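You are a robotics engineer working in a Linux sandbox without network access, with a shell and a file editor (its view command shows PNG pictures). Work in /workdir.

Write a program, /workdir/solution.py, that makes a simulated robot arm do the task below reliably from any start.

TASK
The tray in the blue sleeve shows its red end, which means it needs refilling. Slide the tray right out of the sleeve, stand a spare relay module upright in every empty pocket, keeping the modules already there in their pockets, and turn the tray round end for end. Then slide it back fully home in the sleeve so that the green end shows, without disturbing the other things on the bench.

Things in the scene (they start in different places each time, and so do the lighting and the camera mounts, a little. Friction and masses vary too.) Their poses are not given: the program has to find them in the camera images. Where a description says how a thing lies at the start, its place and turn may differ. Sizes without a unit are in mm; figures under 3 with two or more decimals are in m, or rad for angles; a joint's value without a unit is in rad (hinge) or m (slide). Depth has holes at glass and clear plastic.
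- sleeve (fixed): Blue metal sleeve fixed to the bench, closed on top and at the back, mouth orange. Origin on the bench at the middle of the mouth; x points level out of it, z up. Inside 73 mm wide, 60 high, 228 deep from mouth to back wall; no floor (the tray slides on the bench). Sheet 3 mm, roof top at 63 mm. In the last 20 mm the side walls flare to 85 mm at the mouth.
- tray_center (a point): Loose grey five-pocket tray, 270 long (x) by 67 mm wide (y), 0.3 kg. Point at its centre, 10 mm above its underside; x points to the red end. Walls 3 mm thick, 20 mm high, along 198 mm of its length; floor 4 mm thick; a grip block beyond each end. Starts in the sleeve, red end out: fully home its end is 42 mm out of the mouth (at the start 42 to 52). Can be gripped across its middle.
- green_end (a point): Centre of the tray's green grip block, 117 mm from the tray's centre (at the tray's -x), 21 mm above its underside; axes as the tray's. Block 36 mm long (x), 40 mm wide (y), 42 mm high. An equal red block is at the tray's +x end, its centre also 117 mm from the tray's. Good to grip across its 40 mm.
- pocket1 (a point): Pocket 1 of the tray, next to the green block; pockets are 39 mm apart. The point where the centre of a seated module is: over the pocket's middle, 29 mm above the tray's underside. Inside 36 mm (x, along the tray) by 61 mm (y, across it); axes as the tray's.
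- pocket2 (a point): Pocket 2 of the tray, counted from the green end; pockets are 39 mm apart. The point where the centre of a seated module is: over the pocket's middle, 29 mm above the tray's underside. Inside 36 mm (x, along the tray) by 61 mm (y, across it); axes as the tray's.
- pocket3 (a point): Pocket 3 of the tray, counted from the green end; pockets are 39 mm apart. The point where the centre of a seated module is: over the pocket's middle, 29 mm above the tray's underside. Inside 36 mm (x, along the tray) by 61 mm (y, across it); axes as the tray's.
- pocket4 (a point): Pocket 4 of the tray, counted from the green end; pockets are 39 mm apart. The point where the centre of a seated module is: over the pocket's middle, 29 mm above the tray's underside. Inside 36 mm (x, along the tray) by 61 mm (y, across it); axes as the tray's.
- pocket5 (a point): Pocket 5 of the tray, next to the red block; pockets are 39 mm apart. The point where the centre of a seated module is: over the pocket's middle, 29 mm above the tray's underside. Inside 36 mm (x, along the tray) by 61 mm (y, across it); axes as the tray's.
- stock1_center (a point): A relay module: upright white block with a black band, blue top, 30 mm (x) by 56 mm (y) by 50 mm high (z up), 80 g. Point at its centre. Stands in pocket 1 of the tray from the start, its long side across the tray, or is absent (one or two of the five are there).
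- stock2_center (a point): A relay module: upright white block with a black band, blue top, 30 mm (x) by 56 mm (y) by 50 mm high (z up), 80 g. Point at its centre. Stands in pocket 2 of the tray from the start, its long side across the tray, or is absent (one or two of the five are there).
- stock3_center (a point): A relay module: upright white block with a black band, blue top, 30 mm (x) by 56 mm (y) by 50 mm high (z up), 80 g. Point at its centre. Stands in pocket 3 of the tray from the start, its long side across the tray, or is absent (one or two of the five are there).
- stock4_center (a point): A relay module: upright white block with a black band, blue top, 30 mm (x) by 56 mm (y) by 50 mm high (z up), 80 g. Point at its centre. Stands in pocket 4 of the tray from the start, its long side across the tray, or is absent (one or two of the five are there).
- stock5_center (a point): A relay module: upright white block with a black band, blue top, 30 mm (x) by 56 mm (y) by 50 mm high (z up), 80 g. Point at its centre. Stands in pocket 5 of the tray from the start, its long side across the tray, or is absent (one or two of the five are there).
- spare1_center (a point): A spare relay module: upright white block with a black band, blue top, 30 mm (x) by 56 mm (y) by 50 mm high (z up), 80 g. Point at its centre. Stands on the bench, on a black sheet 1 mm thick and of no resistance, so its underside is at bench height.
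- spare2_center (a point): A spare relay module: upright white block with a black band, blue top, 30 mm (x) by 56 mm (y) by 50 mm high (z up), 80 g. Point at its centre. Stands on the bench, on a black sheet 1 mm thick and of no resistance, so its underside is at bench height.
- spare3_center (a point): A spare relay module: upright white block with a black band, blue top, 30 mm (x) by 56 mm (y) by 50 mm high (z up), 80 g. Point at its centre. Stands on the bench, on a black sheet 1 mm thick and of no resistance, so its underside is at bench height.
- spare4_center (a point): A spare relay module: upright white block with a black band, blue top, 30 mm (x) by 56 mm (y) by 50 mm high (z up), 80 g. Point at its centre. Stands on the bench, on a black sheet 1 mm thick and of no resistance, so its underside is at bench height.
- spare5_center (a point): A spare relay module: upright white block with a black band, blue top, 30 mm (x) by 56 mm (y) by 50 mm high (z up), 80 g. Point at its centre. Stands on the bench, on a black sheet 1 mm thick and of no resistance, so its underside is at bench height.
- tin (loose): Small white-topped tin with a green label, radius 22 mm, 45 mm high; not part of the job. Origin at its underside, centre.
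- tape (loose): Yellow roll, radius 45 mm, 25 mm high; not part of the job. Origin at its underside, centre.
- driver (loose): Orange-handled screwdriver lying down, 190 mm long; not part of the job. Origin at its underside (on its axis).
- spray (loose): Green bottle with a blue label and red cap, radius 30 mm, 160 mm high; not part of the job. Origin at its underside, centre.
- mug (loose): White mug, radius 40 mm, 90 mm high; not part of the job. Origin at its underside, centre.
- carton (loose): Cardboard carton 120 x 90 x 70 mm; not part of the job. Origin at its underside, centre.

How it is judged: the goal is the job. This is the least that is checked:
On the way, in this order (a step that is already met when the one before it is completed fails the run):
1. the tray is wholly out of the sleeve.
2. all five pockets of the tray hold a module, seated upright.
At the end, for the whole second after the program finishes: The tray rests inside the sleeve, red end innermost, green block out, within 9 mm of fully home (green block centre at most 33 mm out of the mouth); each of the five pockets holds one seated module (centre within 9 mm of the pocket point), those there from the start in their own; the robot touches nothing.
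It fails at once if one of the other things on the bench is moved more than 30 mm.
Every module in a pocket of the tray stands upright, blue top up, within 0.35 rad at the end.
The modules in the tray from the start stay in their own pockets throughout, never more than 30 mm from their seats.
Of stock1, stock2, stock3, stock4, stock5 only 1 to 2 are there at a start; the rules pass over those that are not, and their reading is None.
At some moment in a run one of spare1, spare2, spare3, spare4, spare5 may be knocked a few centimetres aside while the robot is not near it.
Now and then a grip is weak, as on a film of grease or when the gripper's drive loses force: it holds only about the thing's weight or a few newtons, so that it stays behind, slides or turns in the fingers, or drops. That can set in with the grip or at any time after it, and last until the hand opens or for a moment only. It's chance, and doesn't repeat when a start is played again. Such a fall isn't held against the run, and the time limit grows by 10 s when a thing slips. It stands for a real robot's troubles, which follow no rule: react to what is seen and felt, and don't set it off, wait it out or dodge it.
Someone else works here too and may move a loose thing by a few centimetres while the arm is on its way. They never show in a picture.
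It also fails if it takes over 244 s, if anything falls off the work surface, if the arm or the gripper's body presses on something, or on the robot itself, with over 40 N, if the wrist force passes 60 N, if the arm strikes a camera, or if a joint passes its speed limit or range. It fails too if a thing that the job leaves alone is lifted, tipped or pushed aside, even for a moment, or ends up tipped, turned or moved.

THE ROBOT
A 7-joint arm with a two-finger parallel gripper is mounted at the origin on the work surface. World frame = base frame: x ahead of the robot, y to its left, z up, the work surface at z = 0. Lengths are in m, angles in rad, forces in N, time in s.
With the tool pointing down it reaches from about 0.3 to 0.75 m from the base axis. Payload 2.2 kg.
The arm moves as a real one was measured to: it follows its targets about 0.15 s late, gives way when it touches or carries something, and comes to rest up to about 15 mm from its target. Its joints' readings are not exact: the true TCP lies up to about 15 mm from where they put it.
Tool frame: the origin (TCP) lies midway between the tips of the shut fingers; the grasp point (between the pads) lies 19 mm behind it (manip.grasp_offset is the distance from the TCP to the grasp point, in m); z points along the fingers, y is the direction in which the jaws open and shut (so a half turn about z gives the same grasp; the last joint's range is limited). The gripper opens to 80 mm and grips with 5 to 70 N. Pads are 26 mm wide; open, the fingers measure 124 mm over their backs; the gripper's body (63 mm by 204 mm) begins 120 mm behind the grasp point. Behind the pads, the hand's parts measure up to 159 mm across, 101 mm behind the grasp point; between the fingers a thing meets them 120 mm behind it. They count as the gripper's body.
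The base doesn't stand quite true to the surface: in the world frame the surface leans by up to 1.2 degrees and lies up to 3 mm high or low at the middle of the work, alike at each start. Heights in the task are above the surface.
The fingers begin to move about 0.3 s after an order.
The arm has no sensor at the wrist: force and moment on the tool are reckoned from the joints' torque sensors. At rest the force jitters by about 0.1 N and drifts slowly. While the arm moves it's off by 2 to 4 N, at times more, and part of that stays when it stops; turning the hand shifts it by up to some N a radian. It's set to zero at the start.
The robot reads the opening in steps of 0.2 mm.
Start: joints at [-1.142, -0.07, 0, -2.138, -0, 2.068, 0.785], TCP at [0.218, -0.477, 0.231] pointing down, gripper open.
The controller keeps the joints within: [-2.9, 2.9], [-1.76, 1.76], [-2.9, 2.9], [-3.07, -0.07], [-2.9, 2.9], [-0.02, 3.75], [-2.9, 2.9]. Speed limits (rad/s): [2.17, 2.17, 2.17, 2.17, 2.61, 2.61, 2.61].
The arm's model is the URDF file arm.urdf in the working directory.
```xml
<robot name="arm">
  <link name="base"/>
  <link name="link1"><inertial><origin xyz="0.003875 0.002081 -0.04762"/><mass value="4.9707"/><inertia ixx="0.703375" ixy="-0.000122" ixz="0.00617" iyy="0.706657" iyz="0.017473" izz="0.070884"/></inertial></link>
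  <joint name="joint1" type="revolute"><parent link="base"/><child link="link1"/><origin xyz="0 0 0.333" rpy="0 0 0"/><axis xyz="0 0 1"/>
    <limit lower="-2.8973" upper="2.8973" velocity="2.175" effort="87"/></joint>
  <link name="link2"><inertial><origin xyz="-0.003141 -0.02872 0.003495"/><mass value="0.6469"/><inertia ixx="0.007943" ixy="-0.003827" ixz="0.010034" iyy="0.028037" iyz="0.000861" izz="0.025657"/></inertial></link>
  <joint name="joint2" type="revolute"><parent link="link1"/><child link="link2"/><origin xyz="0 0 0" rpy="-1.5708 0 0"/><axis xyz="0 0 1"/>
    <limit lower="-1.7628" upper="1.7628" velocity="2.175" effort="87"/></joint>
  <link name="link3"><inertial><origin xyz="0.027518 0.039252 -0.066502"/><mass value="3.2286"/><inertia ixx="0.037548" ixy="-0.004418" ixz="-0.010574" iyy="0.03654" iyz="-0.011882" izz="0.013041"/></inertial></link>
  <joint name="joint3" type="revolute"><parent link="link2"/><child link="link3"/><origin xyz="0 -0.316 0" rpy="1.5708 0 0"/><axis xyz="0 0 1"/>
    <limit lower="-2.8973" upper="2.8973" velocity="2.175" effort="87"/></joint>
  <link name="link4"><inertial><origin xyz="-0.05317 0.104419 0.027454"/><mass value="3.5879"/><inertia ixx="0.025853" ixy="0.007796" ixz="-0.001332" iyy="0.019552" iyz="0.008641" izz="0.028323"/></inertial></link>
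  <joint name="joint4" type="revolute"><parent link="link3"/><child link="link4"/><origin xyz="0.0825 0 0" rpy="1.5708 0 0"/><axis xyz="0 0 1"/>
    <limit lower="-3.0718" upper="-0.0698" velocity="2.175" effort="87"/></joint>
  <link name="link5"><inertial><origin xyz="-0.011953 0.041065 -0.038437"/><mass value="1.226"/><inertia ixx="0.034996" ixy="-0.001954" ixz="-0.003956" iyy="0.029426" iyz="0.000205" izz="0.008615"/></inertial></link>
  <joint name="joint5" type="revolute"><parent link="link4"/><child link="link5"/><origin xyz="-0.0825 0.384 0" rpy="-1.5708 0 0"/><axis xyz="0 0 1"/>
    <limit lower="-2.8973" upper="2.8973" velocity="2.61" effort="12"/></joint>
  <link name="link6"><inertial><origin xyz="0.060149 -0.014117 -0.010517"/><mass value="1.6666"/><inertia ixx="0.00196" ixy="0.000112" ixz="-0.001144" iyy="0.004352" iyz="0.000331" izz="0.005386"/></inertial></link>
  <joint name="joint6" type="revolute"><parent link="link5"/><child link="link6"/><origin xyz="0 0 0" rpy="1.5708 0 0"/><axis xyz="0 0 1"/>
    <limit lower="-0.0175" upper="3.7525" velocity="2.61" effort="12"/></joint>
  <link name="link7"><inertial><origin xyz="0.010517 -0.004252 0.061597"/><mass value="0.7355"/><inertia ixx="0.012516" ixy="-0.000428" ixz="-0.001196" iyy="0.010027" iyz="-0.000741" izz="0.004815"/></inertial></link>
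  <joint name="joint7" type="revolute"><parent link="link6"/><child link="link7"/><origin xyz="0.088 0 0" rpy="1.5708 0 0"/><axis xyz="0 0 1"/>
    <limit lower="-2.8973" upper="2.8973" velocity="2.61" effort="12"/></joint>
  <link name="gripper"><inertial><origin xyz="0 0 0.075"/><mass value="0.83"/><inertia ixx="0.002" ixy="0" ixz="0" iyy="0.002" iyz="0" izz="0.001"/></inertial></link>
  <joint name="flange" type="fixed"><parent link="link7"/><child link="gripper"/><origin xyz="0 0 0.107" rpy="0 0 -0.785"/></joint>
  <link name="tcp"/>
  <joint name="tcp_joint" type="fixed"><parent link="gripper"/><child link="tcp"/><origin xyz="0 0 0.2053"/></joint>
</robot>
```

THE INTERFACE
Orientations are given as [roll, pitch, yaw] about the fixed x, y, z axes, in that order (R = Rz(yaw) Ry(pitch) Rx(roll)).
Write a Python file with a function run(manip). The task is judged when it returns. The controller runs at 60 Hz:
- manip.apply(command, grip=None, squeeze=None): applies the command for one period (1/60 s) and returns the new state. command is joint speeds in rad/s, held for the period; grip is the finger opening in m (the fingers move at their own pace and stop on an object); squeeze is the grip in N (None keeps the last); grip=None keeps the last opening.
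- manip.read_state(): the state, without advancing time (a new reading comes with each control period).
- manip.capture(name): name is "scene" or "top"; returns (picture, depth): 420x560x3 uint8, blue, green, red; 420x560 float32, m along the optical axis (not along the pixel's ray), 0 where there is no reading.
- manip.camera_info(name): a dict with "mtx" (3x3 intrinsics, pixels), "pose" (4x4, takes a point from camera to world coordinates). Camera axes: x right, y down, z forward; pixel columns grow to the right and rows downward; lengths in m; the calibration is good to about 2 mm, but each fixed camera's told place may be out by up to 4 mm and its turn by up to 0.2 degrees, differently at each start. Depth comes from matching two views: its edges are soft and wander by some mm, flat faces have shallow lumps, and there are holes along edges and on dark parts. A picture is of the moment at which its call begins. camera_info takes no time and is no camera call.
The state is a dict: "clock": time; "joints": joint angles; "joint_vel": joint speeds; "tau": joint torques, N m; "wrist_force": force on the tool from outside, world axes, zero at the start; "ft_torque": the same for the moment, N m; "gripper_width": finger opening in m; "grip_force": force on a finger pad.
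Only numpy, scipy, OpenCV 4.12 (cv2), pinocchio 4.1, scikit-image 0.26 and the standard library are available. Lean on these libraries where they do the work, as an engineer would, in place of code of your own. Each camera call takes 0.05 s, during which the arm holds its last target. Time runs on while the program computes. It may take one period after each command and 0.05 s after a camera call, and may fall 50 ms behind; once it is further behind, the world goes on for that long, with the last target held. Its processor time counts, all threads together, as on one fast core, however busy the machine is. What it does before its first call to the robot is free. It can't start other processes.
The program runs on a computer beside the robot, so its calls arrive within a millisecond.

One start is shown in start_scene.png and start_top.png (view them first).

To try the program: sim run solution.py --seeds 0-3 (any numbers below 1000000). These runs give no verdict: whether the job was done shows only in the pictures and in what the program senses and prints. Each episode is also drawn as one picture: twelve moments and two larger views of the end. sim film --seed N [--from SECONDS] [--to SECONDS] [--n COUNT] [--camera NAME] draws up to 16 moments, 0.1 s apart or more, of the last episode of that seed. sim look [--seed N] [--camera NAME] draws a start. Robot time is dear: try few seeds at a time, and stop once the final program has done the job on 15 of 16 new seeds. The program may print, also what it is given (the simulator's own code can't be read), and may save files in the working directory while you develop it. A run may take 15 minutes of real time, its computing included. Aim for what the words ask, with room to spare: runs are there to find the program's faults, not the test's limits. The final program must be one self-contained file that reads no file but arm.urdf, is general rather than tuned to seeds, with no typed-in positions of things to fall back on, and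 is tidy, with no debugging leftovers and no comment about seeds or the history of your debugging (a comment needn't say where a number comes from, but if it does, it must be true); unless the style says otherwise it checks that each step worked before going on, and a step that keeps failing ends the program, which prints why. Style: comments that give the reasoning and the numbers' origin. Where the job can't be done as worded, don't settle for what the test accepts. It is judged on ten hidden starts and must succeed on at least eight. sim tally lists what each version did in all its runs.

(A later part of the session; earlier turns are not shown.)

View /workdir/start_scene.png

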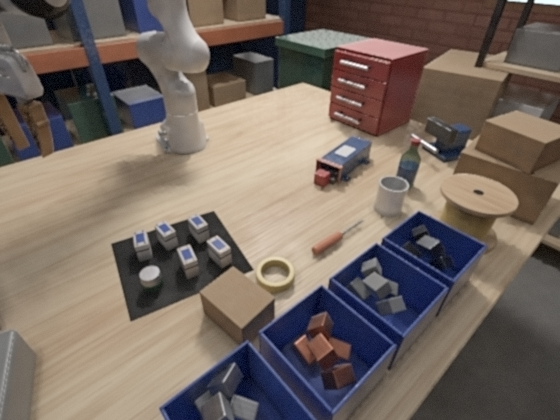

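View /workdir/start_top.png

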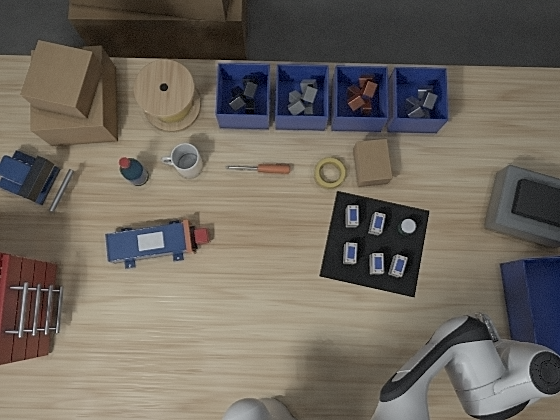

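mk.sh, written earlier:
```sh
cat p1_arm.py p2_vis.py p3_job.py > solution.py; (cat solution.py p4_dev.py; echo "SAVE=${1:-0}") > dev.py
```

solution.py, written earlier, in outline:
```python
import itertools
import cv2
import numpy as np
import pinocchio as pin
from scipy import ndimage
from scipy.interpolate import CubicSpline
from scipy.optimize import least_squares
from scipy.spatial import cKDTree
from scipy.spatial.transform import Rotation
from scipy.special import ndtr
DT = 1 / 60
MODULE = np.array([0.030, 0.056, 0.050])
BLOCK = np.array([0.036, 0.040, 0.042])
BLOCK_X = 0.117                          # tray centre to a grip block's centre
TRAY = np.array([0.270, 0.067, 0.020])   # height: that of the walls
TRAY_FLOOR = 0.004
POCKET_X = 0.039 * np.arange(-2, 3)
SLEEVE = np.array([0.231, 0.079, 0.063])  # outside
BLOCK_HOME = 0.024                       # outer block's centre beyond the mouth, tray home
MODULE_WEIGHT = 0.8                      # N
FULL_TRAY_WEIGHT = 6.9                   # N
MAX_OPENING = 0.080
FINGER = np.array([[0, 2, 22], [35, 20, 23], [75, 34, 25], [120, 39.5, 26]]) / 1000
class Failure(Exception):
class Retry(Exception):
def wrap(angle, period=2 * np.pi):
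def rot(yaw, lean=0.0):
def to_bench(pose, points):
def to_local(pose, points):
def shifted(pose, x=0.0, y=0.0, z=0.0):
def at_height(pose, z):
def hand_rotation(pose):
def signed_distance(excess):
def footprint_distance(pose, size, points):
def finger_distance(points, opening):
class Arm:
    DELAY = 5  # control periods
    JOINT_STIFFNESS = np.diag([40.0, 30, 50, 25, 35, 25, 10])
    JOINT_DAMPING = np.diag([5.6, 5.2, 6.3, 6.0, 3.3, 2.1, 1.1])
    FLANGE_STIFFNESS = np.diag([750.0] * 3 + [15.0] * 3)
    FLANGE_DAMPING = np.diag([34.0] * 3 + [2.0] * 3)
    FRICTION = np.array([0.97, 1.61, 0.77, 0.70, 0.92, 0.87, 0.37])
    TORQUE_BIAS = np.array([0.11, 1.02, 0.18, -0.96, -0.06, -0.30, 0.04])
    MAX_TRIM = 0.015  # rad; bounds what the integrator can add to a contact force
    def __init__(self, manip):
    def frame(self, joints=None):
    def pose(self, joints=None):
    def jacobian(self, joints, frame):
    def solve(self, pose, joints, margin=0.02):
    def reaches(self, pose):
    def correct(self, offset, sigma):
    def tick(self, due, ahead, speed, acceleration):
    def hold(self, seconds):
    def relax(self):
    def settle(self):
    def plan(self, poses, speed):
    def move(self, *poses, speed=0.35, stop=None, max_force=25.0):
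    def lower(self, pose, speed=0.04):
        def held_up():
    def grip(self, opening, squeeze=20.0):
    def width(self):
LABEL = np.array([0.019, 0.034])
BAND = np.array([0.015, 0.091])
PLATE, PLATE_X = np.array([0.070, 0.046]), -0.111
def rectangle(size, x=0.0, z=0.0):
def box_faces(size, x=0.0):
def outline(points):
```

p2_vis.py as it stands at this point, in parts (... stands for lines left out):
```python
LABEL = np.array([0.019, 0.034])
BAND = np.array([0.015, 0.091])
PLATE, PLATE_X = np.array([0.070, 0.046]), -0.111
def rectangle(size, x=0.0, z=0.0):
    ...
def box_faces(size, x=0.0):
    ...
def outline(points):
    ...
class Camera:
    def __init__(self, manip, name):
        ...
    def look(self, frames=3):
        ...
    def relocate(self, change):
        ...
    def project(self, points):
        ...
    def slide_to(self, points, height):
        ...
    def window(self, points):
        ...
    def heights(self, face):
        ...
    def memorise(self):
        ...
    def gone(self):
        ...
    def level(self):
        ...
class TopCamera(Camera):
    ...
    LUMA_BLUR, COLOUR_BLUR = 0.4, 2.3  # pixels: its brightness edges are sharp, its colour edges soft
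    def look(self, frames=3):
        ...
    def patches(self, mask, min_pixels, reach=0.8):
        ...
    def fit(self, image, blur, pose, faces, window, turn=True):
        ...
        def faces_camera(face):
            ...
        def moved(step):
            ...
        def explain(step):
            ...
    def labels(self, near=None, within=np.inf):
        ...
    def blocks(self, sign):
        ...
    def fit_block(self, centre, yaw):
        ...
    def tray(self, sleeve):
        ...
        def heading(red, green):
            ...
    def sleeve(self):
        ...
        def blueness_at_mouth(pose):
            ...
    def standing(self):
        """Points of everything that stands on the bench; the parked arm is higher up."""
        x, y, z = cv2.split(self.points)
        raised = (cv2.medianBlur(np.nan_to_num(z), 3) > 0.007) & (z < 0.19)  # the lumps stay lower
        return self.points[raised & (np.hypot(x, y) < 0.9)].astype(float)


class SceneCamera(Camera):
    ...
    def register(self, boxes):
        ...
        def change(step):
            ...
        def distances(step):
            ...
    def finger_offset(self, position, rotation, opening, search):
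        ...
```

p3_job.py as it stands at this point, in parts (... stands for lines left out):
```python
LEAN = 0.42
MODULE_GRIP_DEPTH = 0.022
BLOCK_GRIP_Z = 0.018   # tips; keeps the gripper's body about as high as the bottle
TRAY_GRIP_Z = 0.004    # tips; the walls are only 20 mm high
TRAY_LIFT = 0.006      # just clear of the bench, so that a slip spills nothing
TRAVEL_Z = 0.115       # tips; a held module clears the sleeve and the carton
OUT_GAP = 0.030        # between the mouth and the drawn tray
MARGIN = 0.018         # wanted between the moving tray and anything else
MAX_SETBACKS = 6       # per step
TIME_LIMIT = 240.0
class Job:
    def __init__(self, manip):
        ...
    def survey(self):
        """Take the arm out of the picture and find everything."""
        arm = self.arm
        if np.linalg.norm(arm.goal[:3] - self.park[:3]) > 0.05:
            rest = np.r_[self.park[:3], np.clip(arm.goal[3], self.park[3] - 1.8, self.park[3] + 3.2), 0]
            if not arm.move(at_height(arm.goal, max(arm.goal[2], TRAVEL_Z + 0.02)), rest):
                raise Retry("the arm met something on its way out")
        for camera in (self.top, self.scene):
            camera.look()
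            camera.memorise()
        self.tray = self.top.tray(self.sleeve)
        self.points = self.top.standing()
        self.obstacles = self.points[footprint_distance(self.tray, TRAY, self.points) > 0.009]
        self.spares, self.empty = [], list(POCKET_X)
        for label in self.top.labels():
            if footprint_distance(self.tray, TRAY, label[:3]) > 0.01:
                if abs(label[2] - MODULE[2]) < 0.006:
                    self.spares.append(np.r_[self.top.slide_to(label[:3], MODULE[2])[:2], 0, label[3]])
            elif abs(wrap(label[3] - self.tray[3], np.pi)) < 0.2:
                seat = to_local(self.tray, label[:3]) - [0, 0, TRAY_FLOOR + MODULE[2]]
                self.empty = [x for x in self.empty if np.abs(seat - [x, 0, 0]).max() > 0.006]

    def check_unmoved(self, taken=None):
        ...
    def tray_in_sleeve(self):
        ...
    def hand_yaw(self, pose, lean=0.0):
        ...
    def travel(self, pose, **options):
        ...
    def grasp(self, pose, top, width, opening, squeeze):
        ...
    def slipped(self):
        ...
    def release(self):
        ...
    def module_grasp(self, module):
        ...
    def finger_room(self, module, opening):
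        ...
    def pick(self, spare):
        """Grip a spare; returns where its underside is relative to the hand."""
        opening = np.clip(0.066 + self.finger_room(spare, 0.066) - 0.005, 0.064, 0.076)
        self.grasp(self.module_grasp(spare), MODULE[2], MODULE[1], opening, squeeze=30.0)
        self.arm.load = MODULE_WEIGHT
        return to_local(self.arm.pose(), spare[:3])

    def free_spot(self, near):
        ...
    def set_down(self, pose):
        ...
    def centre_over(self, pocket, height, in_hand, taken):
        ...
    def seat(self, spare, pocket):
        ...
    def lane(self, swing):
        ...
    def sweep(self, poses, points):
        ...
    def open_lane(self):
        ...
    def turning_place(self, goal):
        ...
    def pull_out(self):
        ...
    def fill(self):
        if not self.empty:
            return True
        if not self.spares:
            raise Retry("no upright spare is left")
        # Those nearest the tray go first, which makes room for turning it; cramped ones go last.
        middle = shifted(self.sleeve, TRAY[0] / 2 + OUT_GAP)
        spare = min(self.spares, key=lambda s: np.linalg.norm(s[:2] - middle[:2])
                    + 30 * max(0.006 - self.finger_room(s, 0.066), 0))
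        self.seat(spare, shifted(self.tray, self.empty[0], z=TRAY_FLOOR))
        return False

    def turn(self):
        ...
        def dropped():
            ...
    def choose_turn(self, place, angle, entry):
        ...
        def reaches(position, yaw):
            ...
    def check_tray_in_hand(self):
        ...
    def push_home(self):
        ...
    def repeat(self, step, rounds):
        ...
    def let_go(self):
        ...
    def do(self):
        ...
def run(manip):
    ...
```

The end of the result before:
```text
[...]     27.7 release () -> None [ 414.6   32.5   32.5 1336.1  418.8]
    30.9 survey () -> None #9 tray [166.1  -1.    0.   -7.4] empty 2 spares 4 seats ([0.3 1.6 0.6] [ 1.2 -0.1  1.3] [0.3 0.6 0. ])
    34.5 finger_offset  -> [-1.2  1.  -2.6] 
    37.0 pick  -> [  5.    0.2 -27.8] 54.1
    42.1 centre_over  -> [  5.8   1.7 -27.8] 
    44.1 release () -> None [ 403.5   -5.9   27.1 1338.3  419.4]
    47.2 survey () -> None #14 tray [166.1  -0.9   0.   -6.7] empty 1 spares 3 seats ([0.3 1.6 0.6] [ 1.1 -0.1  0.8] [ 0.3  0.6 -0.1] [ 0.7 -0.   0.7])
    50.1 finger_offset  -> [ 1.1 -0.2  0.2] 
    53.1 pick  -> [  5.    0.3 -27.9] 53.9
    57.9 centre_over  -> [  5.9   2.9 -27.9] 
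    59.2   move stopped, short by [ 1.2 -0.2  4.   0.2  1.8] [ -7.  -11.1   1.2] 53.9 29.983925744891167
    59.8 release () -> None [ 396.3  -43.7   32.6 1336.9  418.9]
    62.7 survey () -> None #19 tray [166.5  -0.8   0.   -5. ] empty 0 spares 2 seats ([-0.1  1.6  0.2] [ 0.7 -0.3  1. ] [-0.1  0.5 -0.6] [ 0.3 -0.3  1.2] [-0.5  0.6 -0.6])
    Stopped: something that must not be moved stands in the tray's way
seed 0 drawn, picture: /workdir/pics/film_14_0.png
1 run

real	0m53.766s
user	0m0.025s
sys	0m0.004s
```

```bash
cd /workdir; cat > rv.py <<'E'
from solution import *
import glob,sys
np.set_printoptions(linewidth=200,suppress=True,precision=1)
class R:
    def __init__(s,d):s.d=d
    def camera_info(s,n):return dict(mtx=s.d[n+'_K'],pose=s.d[n+'_T'])
    def capture(s,n):return s.d[n+'_rgb'],np.nan_to_num(s.d[n+'_d'])
def load(key,n):
    d=dict(np.load(glob.glob(f'data/r_{key}*_{int(n):03d}.npz')[0]));t,s=TopCamera(R(d),'top'),SceneCamera(R(d),'scene');t.look(1);s.look(1);return d,t,s
if __name__=='__main__':
    cols=[]
    for n in sys.argv[2:]:
        d,t,s=load(sys.argv[1],n);p=d['hand'][:3] if d['hand'][2]<.2 else shifted(d['sleeve'],.16)[:3];o=[]
        for c,im in ((t,t.picture),(t,cv2.applyColorMap(np.clip(np.nan_to_num(t.points[...,2]+.01)/.1*255,0,255).astype('u1'),cv2.COLORMAP_TURBO)),(s,s.picture)):
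            u=c.project(p);k=3.6;o.append(cv2.warpAffine(im.astype('u1'),np.array([[k,0,240-k*u[0]],[0,k,190-k*u[1]]]),(480,380),flags=cv2.INTER_CUBIC))
        cols.append(np.vstack(o))
    cv2.imwrite('pics/a.png',np.hstack(cols))
E
python3 rv.py 0.3068 5 8 10 19; python3 -c "
from rv import *
for n in (4,9,14,19):
  d,t,s=load('0.3068',n);tr=t.tray(d['sleeve']);P=t.standing();f=footprint_distance(tr,TRAY,P);print(to_local(tr,P[(f>.007)&(f<.02)])*1e3)
"
```

View /workdir/pics/a.png

```text
[[-144.    19.1   10.7]
 [-142.7   16.1   13.9]
 [-142.5    1.9    8.8]
 [-143.    -7.1    9.1]]
[[-143.5   18.8   14. ]
 [-146.4   15.8    8.2]
 [-142.2   15.8   17.6]
 [-145.5   12.9    9. ]
 [-144.2    9.9   12.7]
 [-143.1    7.    14.9]
 [-142.2    4.2   15.7]
 [-144.7   -1.6    7.7]
 [-143.7   -4.4    9.3]
 [-142.4   -7.4   12.8]]
[[-142.5   25.3   12. ]
 [-145.5   22.3    5.1]
 [-144.    19.1   10.5]
 [-142.6   16.1   14.4]
 [-145.4   13.     9.6]
 [-144.6   10.2    9.8]
 [-143.7    7.3   10.8]
 [-143.    -4.6   13.6]
 [ 142.1    8.3    3.8]]
[[-142.9   25.4   11.7]
 [-143.6   18.9   15.5]
 [-142.9   16.1   14.9]
 [-146.1   13.2    7.4]
 [-145.3   10.4    8.2]
 [-143.7    7.2   13.6]
 [-142.7    4.4   14.9]
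 [-142.1    1.7   14.4]
 [-144.9   -1.5    8.8]
 [-144.4   -4.2    7.7]
 [-143.1   -7.1   10.8]]
```

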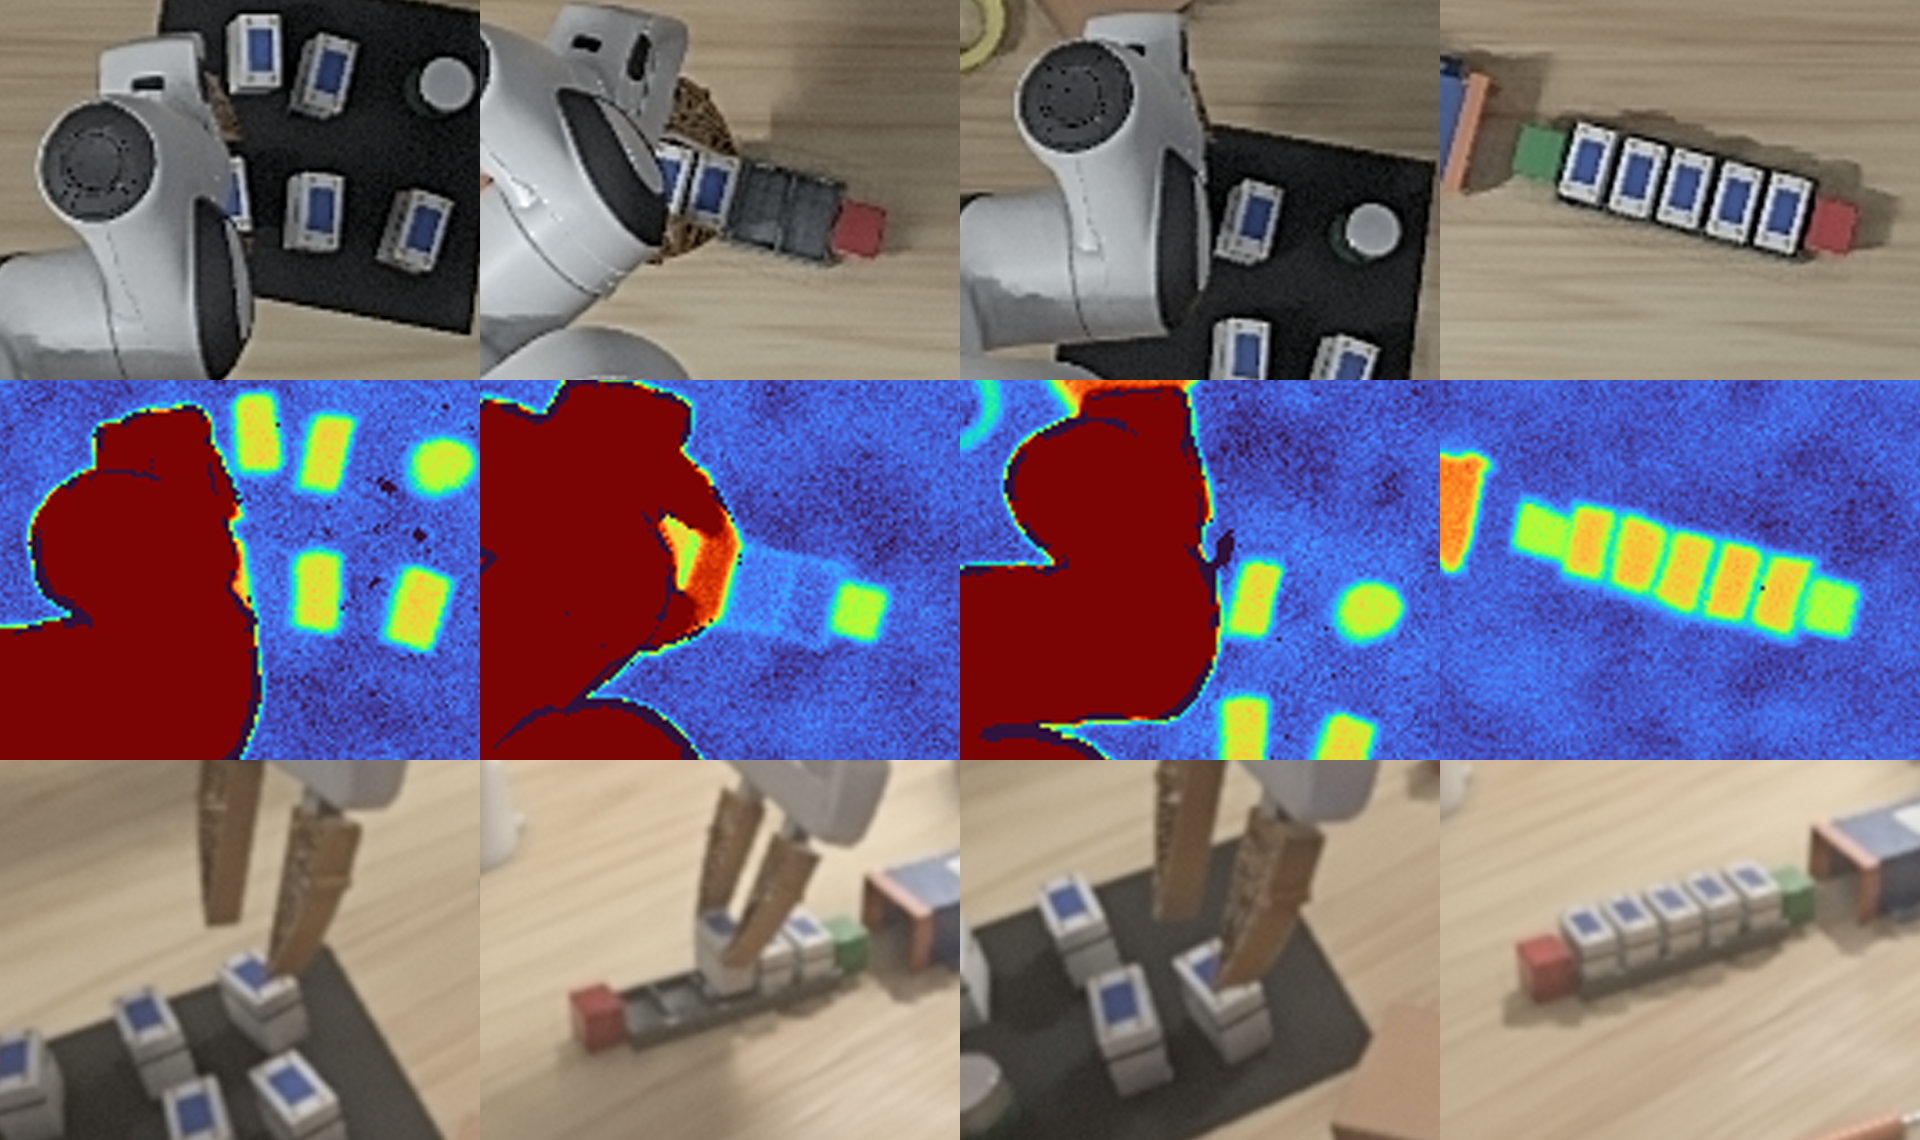

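```bash
cd /workdir; python3 - <<'E'
s=open('p2_vis.py').read()
s=s.replace('''        raised = (cv2.medianBlur(np.nan_to_num(z), 3) > 0.007) & (z < 0.19)  # the lumps stay lower
''','''        smooth = cv2.medianBlur(np.nan_to_num(z), 3)
        # The depth's lumps stay below 7 mm, and its soft edges pass half height at the true edge.
        raised = (smooth > 0.007) & (smooth > cv2.dilate(smooth, np.ones((5, 5))) / 2) & (z < 0.19)
''')
open('p2_vis.py','w').write(s)
s=open('p3_job.py').read()
s=s.replace("self.finger_room(spare, 0.066) - 0.005","self.finger_room(spare, 0.066) - 0.007").replace("max(0.006 - self.finger_room","max(0.009 - self.finger_room").replace("self.points) > 0.009]","self.points) > 0.011]")
open('p3_job.py','w').write(s)
E
rm data/r_*; sh mk.sh 1; time sim run dev.py --seeds 0-3
```

```text
seed 0: ran (101.61 s, 0.29 s of it while the program computed)
  peaks (forces smoothed over 0.04 s; joint_speed as a share of its limit): {'wrist_N': 17.74, 'joint_speed': 0.67}; upsets: ['spare2 knocked at 43.0 s']
  printed:
    0.0 survey () -> None #1 tray [-86.1   0.8   0.    0. ] empty 5 spares 5 seats ()
    5.5 finger_offset  -> [-5.1 -1.2 -3.4] 
    12.1 release () -> None [ 387.8  -78.3   19.7 1348.1    0.3]
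    14.7 survey () -> None #4 tray [166.1  -1.1   0.   -8.3] empty 3 spares 5 seats ([0.2 1.5 0.6] [ 0.9 -0.2  0.6])
    18.0 finger_offset  -> [ 2.1  6.2 -2. ] 
    21.2 pick  -> [  5.    0.3 -27.8] 54.2
    25.8 centre_over  -> [  5.5   3.1 -27.8] 
    27.0   move stopped, short by [ 1.1 -0.1  3.9 -0.2  0.7] [ -7.9 -10.5   1.2] 54.2 29.927732795476913
    27.7 release () -> None [ 414.6   32.2   32.6 1334.9  418.7]
    30.8 survey () -> None #9 tray [166.1  -1.1   0.   -8.2] empty 2 spares 4 seats ([0.2 1.5 0.6] [ 0.9 -0.2  0.6] [ 0.2  0.7 -0.3])
    34.4 finger_offset  -> [-0.5  0.8 -1.9] 
    36.9 pick  -> [  4.9   0.2 -27.8] 54.4
    42.1 centre_over  -> [  5.9   2.1 -27.8] 
    43.4   move stopped, short by [1.  0.2 2.4 0.3 0.4] [-7.1 -8.9  1.1] 54.4 29.921582266688347
    44.0 release () -> None [ 404.6   -5.6   31.1 1335.4  418.7]
    47.1 survey () -> None #14 tray [166.1  -1.    0.   -8.5] empty 1 spares 3 seats ([0.1 1.5 0.4] [ 1.  -0.3  1.5] [ 0.3  0.7 -0.2] [-0.1  0.3  0. ])
    50.0 finger_offset  -> [ 0.8 -0.5 -0.5] 
    53.0 pick  -> [  5.    0.2 -27.9] 54.1
    57.8 centre_over  -> [  5.9   3.1 -27.9] 
    59.1   move stopped, short by [ 1.2 -0.2  3.9  0.2  1.7] [-7.7 -9.9  1.2] 54.1 29.97952491044998
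    59.7 release () -> None [ 396.2  -43.8   32.6 1335.1  418.8]
    62.6 survey () -> None #19 tray [166.4  -0.9   0.   -6.9] empty 0 spares 2 seats ([-0.1  1.5  0.5] [ 0.7 -0.3  1.7] [-0.   0.6 -0.3] [-0.4  0.1 -0.3] [-0.3  0.7 -0.9])
    62.6 choose_turn  -> (-1802.4 3148.4) 
    69.0 finger_offset  -> [ 0.4 -1.8  3. ] 
    78.4   move stopped, short by [-2.7 -0.2 -0.1  1.4  2.1] [-8.1 -9.8  2.7] 64.6 59.79646682739258
    81.6 release () -> None [ 441.   154.8    4.2 1346.    -5.4]
    84.8 survey () -> None #22 tray [  50.3   -0.2    0.  3122.5] empty 1 spares 2 seats ([1.3 1.  0.4] [ 2.2 -0.2  0.5] [1.5 1.4 0.7] [2.7 1.6 1.2])
    88.5 finger_offset  -> [-0.1 -0.8  1.1] 
    96.7 release () -> None [ 444.7  172.6   18.9 1345.     4.6]
    100.0 survey () -> None #25 tray [  -92.     -1.7     0.  -3141.6] empty 5 spares 2 seats ()
    Done: the tray is full and home, green end out.
seed 1: ran (122.39 s, 0.44 s of it while the program computed)
  peaks (forces smoothed over 0.04 s; joint_speed as a share of its limit): {'wrist_N': 14.32, 'joint_speed': 0.67}; upsets: ['spare3 knocked at 35.9 s']
  printed:
    0.0 survey () -> None #1 tray [-90.5  -1.5   0.    0. ] empty 5 spares 5 seats ()
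    5.7 finger_offset  -> [-7.1  4.4 -4.7] 
    9.0   grip force fell 29.220174243673682 38.4
    12.3 release () -> None [ 508.4  -92.3   19.4 1778.5    0.5]
    15.1 survey () -> None #4 tray [163.7   1.9   0.  -19.9] empty 4 spares 5 seats ([ 0.5 -0.2  0.2])
    18.8 finger_offset  -> [ 1.4  5.7 -6.3] 
    22.0 pick  -> [  4.9   0.3 -27.9] 54.1
    26.1 centre_over  -> [  5.7   1.4 -27.9] 
    28.1 release () -> None [ 479.8   61.    27.2 1758.   419. ]
    31.6 survey () -> None #9 tray [163.7   1.9   0.  -19.8] empty 3 spares 4 seats ([ 0.6 -0.4  2.1] [ 0.4  0.3 -1.2])
    35.2 finger_offset  -> [-0.3  1.2 -4. ] 
    36 s, fill: something has been moved; looking again
    38.3 survey () -> None #11 tray [163.7   1.9   0.  -20. ] empty 3 spares 4 seats ([ 0.5 -0.3  1.7] [ 0.4  0.2 -0.1])
    41.9 finger_offset  -> [ 0.2 -0.4 -2. ] 
    44.4 pick  -> [  4.9   0.2 -27.5] 54.1
    48.1 centre_over  -> [  5.8   0.7 -27.5] 
    50.1 release () -> None [ 485.3   22.3   26.4 1757.5  419.1]
    53.4 survey () -> None #16 tray [163.7   1.9   0.  -19.9] empty 2 spares 3 seats ([ 0.5 -0.3  1.3] [0.4 0.  0.8] [ 0.1  0.2 -1.2])
    57.3 finger_offset  -> [2.3 0.6 0.6] 
    59.8 pick  -> [  4.8   0.5 -27.6] 54.1
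    64.0 centre_over  -> [  6.9   1.8 -27.6] 
    66.0 release () -> None [ 494.   -17.    26.9 1757.8  419.2]
    69.2 survey () -> None #21 tray [163.7   1.9   0.  -19.8] empty 1 spares 2 seats ([ 0.5 -0.2  1.2] [ 0.4  0.2 -0.4] [ 0.1  0.3 -1.7] [ 0.3  0.2 -0.6])
    73.1 finger_offset  -> [ 1.3 -0.4  1.3] 
    76.1 pick  -> [  4.9   0.5 -28. ] 54.1
    80.8 centre_over  -> [  7.6   2.2 -28. ] 
    82.2   move stopped, short by [ 1.  -0.2  2.8  0.6  1.8] [-4.7  8.4 -2.1] 54.1 29.96000736951828
    82.8 release () -> None [ 503.2  -55.7   31.6 1755.6  419.2]
    85.8 survey () -> None #26 tray [163.8   2.    0.  -19.2] empty 0 spares 1 seats ([ 0.4 -0.3  1.1] [ 0.3  0.2 -0.6] [ 0.1  0.  -0.1] [ 0.2  0.1 -0.9] [-0.1  0.1  0.2])
    85.8 choose_turn  -> (1758.6 -3122.4) 
    89.7 finger_offset  -> [-1.6 -1.8  3.1] 
    98.5   move stopped, short by [-4.7  0.3  0.1 -1.2  1.6] [-1.2 -0.3  0. ] 63.3 60.0820197025314
    101.7 release () -> None [  460.4   142.3     4.6 -1364.6     3.1]
    104.8 survey () -> None #29 tray [  48.6    0.8    0.  3127.2] empty 1 spares 1 seats ([ 0.8 -0.7  0.3] [0.8 0.3 0.9] [0.5 0.6 1.5] [1.8 1.4 1. ])
    109.9 finger_offset  -> [-0.7 -0.5  1. ] 
    117.6 release () -> None [ 454.6  160.3   17.6 1775.9    4.6]
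    120.8 survey () -> None #32 tray [  -91.5    -0.5     0.  -3141.6] empty 5 spares 1 seats ()
    Done: the tray is full and home, green end out.
seed 2: ran (120.05 s, 0.47 s of it while the program computed)
  peaks (forces smoothed over 0.04 s; joint_speed as a share of its limit): {'wrist_N': 12.5, 'joint_speed': 0.67}; upsets: ['spare5 knocked at 47.8 s']
  printed:
    0.1 survey () -> None #1 tray [-85.8  -0.3   0.    0. ] empty 5 spares 5 seats ()
    5.5 finger_offset  -> [-3.1  1.5 -5.4] 
    12.4 release () -> None [ 403.2 -135.1   19.9 1383.4    0.1]
    15.0 survey () -> None #4 tray [163.6   0.1   0.   -8.1] empty 4 spares 5 seats ([1.7 0.8 2.6])
    18.4 finger_offset  -> [ 0.1  3.9 -2.9] 
    21.4 pick  -> [  5.    0.2 -27.8] 54.2
    25.5 centre_over  -> [  4.8   1.7 -27.8] 
    27.5 release () -> None [ 439.8   56.    26.7 1373.8  419.2]
    30.8 survey () -> None #9 tray [163.6   0.3   0.  -10.1] empty 3 spares 4 seats ([ 0.7 -1.  -0.9] [1.7 0.5 2.8])
    34.5 finger_offset  -> [ 1.4  1.5 -1.6] 
    37.0 pick  -> [  5.    0.3 -27.7] 54.1
    41.8 centre_over  -> [  5.5   1.6 -27.7] 
    43.8 release () -> None [ 432.2   17.2   27.1 1372.   419.9]
    46.9 survey () -> None #14 tray [163.6   0.3   0.  -10.4] empty 2 spares 3 seats ([ 0.8 -1.   0. ] [ 0.9 -0.5  3. ] [1.7 0.6 3.4])
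    50 s, fill: something has been moved; looking again
    52.5 survey () -> None #15 tray [163.6   0.3   0.  -10.4] empty 2 spares 3 seats ([ 0.7 -1.  -0.6] [ 0.8 -0.5  1.9] [1.7 0.6 2. ])
    56.3 finger_offset  -> [ 0.3  0.1 -1. ] 
    58.8 pick  -> [  5.    0.2 -27.7] 54.1
    63.5 centre_over  -> [  5.3   1.5 -27.7] 
    65.5 release () -> None [ 415.8  -58.9   26.8 1371.6  419.6]
    68.3 survey () -> None #20 tray [163.6   0.3   0.  -10.5] empty 1 spares 2 seats ([ 0.8 -1.  -0.3] [ 0.8 -0.4  1.1] [1.7 0.6 2.1] [ 0.9  0.1 -0.6])
    71.7 finger_offset  -> [-0.1 -0.5  0.4] 
    74.6 pick  -> [  5.1   0.3 -27.8] 54.1
    78.2 centre_over  -> [  5.1   1.2 -27.8] 
    80.2 release () -> None [ 408.3  -96.5   25.7 1371.2  417.8]
    82.9 survey () -> None #25 tray [163.7   0.2   0.  -10.9] empty 0 spares 1 seats ([ 0.6 -0.9 -0.8] [ 0.8 -0.4  2. ] [1.7 0.6 3.3] [0.8 0.1 0.3] [ 0.6  0.1 -0.4])
    82.9 choose_turn  -> (1371.0 -3130.7) 
    86.6 finger_offset  -> [-0.8 -1.4  2. ] 
    95.9   move stopped, short by [-3.7  1.   0.3 -1.1 -1.4] [-1.9 -2.8 -3.4] 63.1 59.906120002269745
    99.1 release () -> None [  445.4    98.6     3.9 -1757.3    -0.4]
    102.1 survey () -> None #28 tray [   51.4     0.3     0.  -3140.8] empty 1 spares 1 seats ([ 1.5 -0.9  1.9] [ 1.7 -0.5  0.1] [2.5 0.6 0.4] [3.3 0.1 0.8])
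    107.3 finger_offset  -> [-0.2 -0.7  1.1] 
    115.4 release () -> None [ 450.1  117.9   18.6 1379.3    2.7]
    118.5 survey () -> None #31 tray [  -89.      0.2     0.  -3141.6] empty 5 spares 1 seats ()
    Done: the tray is full and home, green end out.
seed 3: ran (131.94 s, 0.36 s of it while the program computed)
  peaks (forces smoothed over 0.04 s; joint_speed as a share of its limit): {'wrist_N': 11.62, 'joint_speed': 0.67}; upsets: ['spare5 knocked at 29.9 s']
  printed:
    0.0 survey () -> None #1 tray [-91.8  -1.2   0.    0. ] empty 5 spares 5 seats ()
    5.5 finger_offset  -> [-4.4  2.1 -0.3] 
    8.1 pick  -> [  5.    0.5 -27.6] 54.1
    12.0   move stopped, short by [ 0.9 -0.6  5.8  0.4  3.4] [-2.3 -2.3 -2.8] 54.1 29.999022837728262
    12.6 release () -> None [ 620.7 -194.5   29.3 1597.9  418.2]
    15.4 survey () -> None #4 tray [-91.6  -1.1   0.    0. ] empty 5 spares 5 seats ()
    18.9 finger_offset  -> [ 0.1 -3.4  1.1] 
    20 s, pull_out: something has been moved; looking again
    22.5 survey () -> None #6 tray [-91.6  -1.2   0.    0. ] empty 5 spares 5 seats ()
    26.1 finger_offset  -> [-0.8 -0.6 -0.5] 
    32.6 release () -> None [ 511.4 -213.5   19.  1600.5   -0.3]
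    35.2 survey () -> None #9 tray [161.9   1.6   0.  -13.7] empty 4 spares 5 seats ([ 1.4 -0.4 -0.1])
    39.1 finger_offset  -> [-0.2  3.2 -1.1] 
    41.7 pick  -> [  4.9   0.1 -27.9] 54.2
    48.0 centre_over  -> [  3.3   1.  -27.9] 
    50.1 release () -> None [ 508.2  -54.    27.  1586.6  419.4]
    53.0 survey () -> None #16 tray [161.8   1.6   0.  -13.3] empty 3 spares 4 seats ([ 1.4 -0.4  0.2] [ 0.3 -2.   1.8])
    56.3 finger_offset  -> [ 1.  -0.1  2.2] 
    59.3 pick  -> [  4.9   0.2 -28.1] 54.1
    63.2 centre_over  -> [  3.7   1.7 -28.1] 
    64.5   move stopped, short by [ 0.9 -0.3  4.8  0.3  2.1] [-1.9 -2.8 -2.5] 54.1 29.97797481715679
    65.1 release () -> None [ 510.5  -93.6   33.6 1584.7  418. ]
    67.9 survey () -> None #21 tray [161.9   1.6   0.  -13.6] empty 2 spares 3 seats ([ 1.4 -0.3 -0.6] [ 0.3 -2.   1.9] [ 0.5 -0.7  1.1])
    71.6 finger_offset  -> [ 0.7  0.6 -0.9] 
    74.0 pick  -> [  4.8   0.5 -27.5] 54.4
    77.1 centre_over  -> [  5.    1.3 -27.5] 
    78.4   move stopped, short by [ 1.  -0.3  3.3  0.8  1.5] [-2.7 -2.5 -1.8] 54.4 29.995054677128792
    79.0 release () -> None [ 511.3 -133.6   31.6 1584.2  418.2]
    81.7 survey () -> None #26 tray [162.1   1.6   0.  -13.6] empty 1 spares 2 seats ([ 1.2 -0.4  0.6] [ 0.  -2.   1.9] [ 0.3 -0.5  0.3] [-0.  -0.3  0.7])
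    84.9 finger_offset  -> [-0.1  0.1  0.2] 
    88.0 pick  -> [  4.9   0.2 -28. ] 54.2
    91.8 centre_over  -> [  4.3   1.3 -28. ] 
    93.1   move stopped, short by [ 1.  -0.4  4.8  0.4  2.4] [-2.7 -3.2 -2. ] 54.2 29.964491799473763
    93.7 release () -> None [ 511.4 -172.    33.6 1584.3  417.9]
    96.3 survey () -> None #31 tray [162.2   1.5   0.  -14.5] empty 0 spares 1 seats ([ 1.1 -0.3 -0.2] [-0.1 -1.9  1.7] [ 0.1 -0.6  1.4] [-0.1 -0.2  0.5] [-0.3 -0.6 -0.3])
    96.3 choose_turn  -> (1586.0 -3127.1) 
    99.8 finger_offset  -> [ 0.8 -3.2  1.4] 
    108.6   move stopped, short by [-4.4  1.1  0.5 -1.1  1.6] [ 0.2 -1.1 -3.9] 63.1 59.951561987400055
    111.7 release () -> None [  503.4    25.3     3.3 -1536.5     1.1]
    114.7 survey () -> None #34 tray [  48.6   -1.6    0.  3129.6] empty 1 spares 1 seats ([ 0.3 -0.5  1.5] [-1.6 -1.5 -0.8] [-1.3 -0.3 -0.3] [0.4 0.1 0.4])
    119.7 finger_offset  -> [-0.  -0.5  0.4] 
    127.4 release () -> None [ 503.7   46.9   18.2 1599.2    0.2]
    130.3 survey () -> None #37 tray [  -91.1    -1.9     0.  -3141.6] empty 5 spares 1 seats ()
    Done: the tray is full and home, green end out.
seed 0 drawn, picture: /workdir/pics/film_18_0.png
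seed 1 drawn, picture: /workdir/pics/film_18_1.png
seed 2 drawn, picture: /workdir/pics/film_18_2.png
seed 3 drawn, picture: /workdir/pics/film_18_3.png
4 run

real	2m41.226s
user	0m0.030s
sys	0m0.004s
```

View /workdir/pics/film_18_3.png

```bash
cd /workdir; cat > g.py <<'E'
from rv import *
for key in ('0.3068','0.3087','0.3047','0.3337'):
  o=[]
  for n in range(1,len(glob.glob(f'data/r_{key}*'))+1):
    d,t,s=load(key,n)
    if d['hand'][2]>.2:t.memorise();s.memorise();m=t.memory,s.memory;o.append('|')
    else:
        t.memory,s.memory=m;g=t.gone(),s.gone();o.append('%d/%d'%tuple(map(len,g)))
        for x in g:
            if len(x)>15:print(key,n,len(x),np.median(x,0)*1e3,x.std(0)*1e3)
  print(*o)
E
python3 g.py
```

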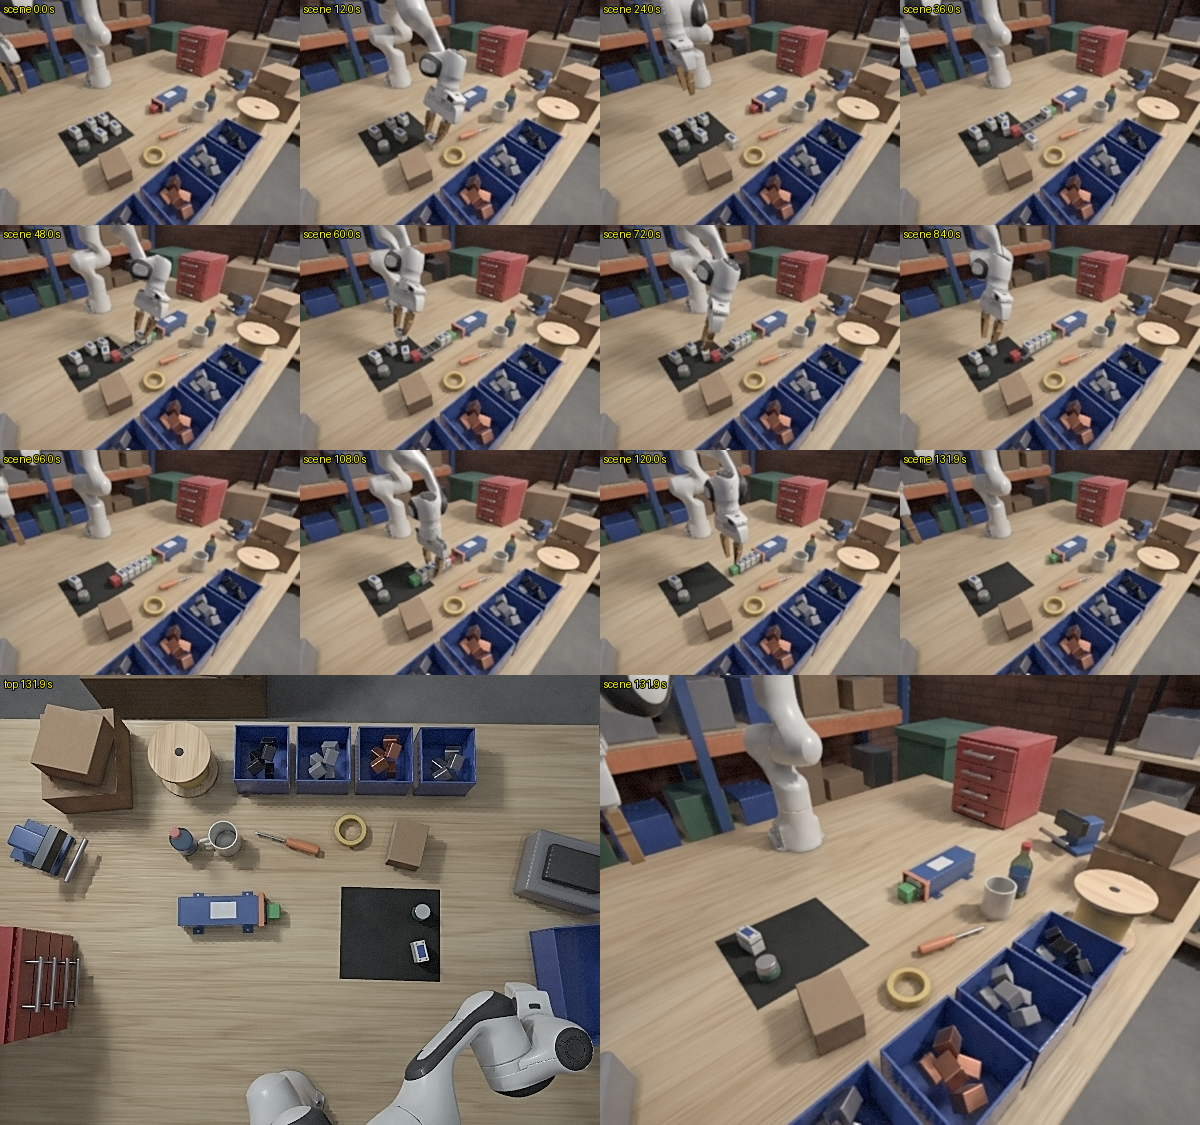

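```text
0.3068 7 245 [ 419.7 -319.4   46.8] [36.4 52.3  9.9]
0.3068 7 338 [ 436.5 -323.8   45.5] [16.  10.2  9.7]
0.3068 8 258 [ 418.8 -321.1   47.1] [34.5 41.   9.6]
0.3068 8 339 [ 436.6 -323.7   45.5] [21.6 11.1  9.7]
0.3068 12 216 [ 531.3 -348.6   46.3] [53.1 27.2  8.3]
0.3068 12 394 [ 548.1 -352.7   47.3] [16.1  9.3  9.2]
0.3068 13 242 [ 528.5 -349.6   46.3] [52.2 42.   8.9]
0.3068 13 394 [ 548.1 -352.7   47.3] [16.1  9.3  9.2]
0.3068 17 266 [ 337.  -380.5   46.1] [69.3 88.6 10. ]
0.3068 17 285 [ 360.6 -384.5   46.3] [17.4  8.7 10.1]
0.3068 18 263 [ 334.9 -381.8   46. ] [33.1 33.3  9.7]
0.3068 18 285 [ 360.6 -384.5   46.3] [17.4  8.7 10.1]
| 15/0 10/0 | 9/0 8/0 245/338 258/339 | 4/0 6/0 216/394 242/394 | 7/0 7/0 266/285 263/285 | 7/0 4/0 | 9/0 10/0 |
0.3087 2 18 [ 178.7 -447.5   57.7] [106.3 152.5  24.5]
0.3087 3 21 [ 242.8 -321.8   48.6] [159.8 469.9  22.1]
0.3087 7 256 [ 371.6 -243.3   47.5] [44.2 39.5  8.2]
0.3087 7 232 [ 394.4 -249.5   45.9] [16.7  9.2  9.9]
0.3087 8 257 [ 371.1 -243.2   47.5] [ 49.9 107.9   8.3]
0.3087 8 232 [ 394.4 -249.5   45.9] [16.7  9.2  9.9]
0.3087 13 19 [227.2 599.4  30.8] [131.  615.2  18.4]
0.3087 14 246 [ 476.2 -269.5   46.6] [78.4 69.   9.1]
0.3087 14 320 [ 495.7 -272.9   47.1] [17.   9.1  9.3]
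0.3087 15 245 [ 476.2 -269.5   46.7] [78.5 69.1  9. ]
0.3087 15 320 [ 495.7 -272.9   47.1] [17.   9.1  9.3]
0.3087 19 256 [ 458.  -339.4   46.5] [39.1 22.   8.5]
0.3087 19 356 [ 476.  -343.3   46.4] [16.9 11.5 10. ]
0.3087 20 244 [ 458.3 -339.    46.7] [30.  12.   8.6]
0.3087 20 356 [ 476.  -343.3   46.4] [16.9 11.5 10. ]
0.3087 24 247 [ 293.  -313.9   46.9] [38.3 48.2  8.5]
0.3087 24 232 [ 315.5 -318.6   46.6] [15.8 10.2  9.7]
0.3087 25 241 [ 290.9 -313.1   47.1] [40.7 85.1  8.5]
0.3087 25 239 [ 316.  -318.1   46.9] [15.9 10.2  9.6]
| 18/0 21/0 | 6/0 7/0 256/232 257/232 | 8/0 | 9/0 19/0 246/320 245/320 | 3/0 3/0 256/356 244/356 | 13/0 10/0 247/232 241/239 | 3/0 4/0 | 0/0 0/0 |
0.3047 7 220 [ 435.7 -250.3   46.9] [47.2 43.3  8.6]
0.3047 7 347 [ 452.3 -255.8   45.5] [16.  10.3  9.9]
0.3047 8 241 [ 438.3 -250.2   47. ] [48.4 70.6  8.5]
0.3047 8 347 [ 452.3 -255.8   45.5] [16.  10.3  9.9]
0.3047 12 221 [ 543.8 -261.5   47.6] [30.  47.9  8.3]
0.3047 12 422 [ 558.1 -268.4   46.9] [16.7  9.8  9.8]
0.3047 13 221 [ 543.8 -261.5   47.6] [26.3 39.6  8.3]
0.3047 13 424 [ 558.1 -268.4   46.8] [16.7  9.9  9.8]
0.3047 18 208 [ 515.5 -281.8   47.2] [78.4 52.6  8.9]
0.3047 18 384 [ 538.  -287.1   47.7] [17.1  9.2  9.5]
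0.3047 19 227 [ 517.4 -279.7   46.9] [75.6 66.4  8.9]
0.3047 19 384 [ 538.  -287.1   47.7] [17.1  9.2  9.5]
0.3047 23 251 [ 436.2 -315.5   46. ] [77.3 64.2  8.1]
0.3047 23 394 [ 452.  -319.8   45.7] [17.  10.4 10.2]
0.3047 24 254 [ 437.7 -315.6   46. ] [ 75.9 101.5   8.1]
0.3047 24 385 [ 452.2 -320.7   45.3] [17.2 10.4 10.2]
| 2/0 6/0 | 6/0 6/0 220/347 241/347 | 2/0 4/0 221/422 221/424 | | 5/0 5/0 208/384 227/384 | 11/0 9/0 251/394 254/385 | 3/0 4/0 | 8/0 9/0 |
0.3337 12 229 [ 616.1 -189.3   46.8] [33.3 41.5  8.4]
0.3337 12 432 [ 630.6 -197.1   46.3] [17.1  9.9  9.7]
0.3337 13 230 [ 615.9 -189.4   46.8] [33.3 41.5  8.5]
0.3337 13 432 [ 630.6 -197.1   46.3] [17.1  9.9  9.7]
0.3337 14 227 [ 616.2 -189.3   46.8] [30.2 51.5  8.2]
0.3337 14 432 [ 630.6 -197.1   46.3] [17.1  9.9  9.7]
0.3337 15 231 [ 615.8 -189.3   46.8] [42.3 69.   8.5]
0.3337 15 432 [ 630.6 -197.1   46.3] [17.1  9.9  9.7]
0.3337 19 243 [ 392.6 -208.1   47.4] [ 38.  107.4   8.6]
0.3337 19 241 [ 404.6 -212.3   46.6] [17.2 10.1  7.5]
0.3337 20 245 [ 392.6 -208.    47.4] [ 37.7 114.3   8.8]
0.3337 20 243 [ 404.9 -212.4   46. ] [17.3 10.1  7.5]
0.3337 24 218 [ 465.6 -231.5   46.8] [35.8 26.4  8.9]
0.3337 24 255 [ 486.8 -236.7   46.4] [16.1 10.8  9.7]
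0.3337 25 202 [ 462.9 -231.    46.7] [39.7 63.5  9.1]
0.3337 25 251 [ 487.1 -237.2   46.4] [16.2 10.8  9.7]
0.3337 29 219 [ 385.1 -269.5   46.8] [49.9 48.4  8.5]
0.3337 29 302 [ 401.5 -272.9   45.8] [16.9  9.8  9.5]
0.3337 30 220 [ 385.1 -269.5   46.7] [44.  38.3  8.5]
0.3337 30 294 [ 400.4 -272.7   46.3] [16.9  9.8  9.1]
| 7/0 12/0 | 10/0 | 4/0 5/0 | 2/0 1/0 229/432 230/432 227/432 231/432 | 10/0 6/0 243/241 245/243 | 3/0 7/0 218/255 202/251 | 7/0 7/1 219/302 220/294 | 3/0 3/0 | 6/0 8/0 |
```

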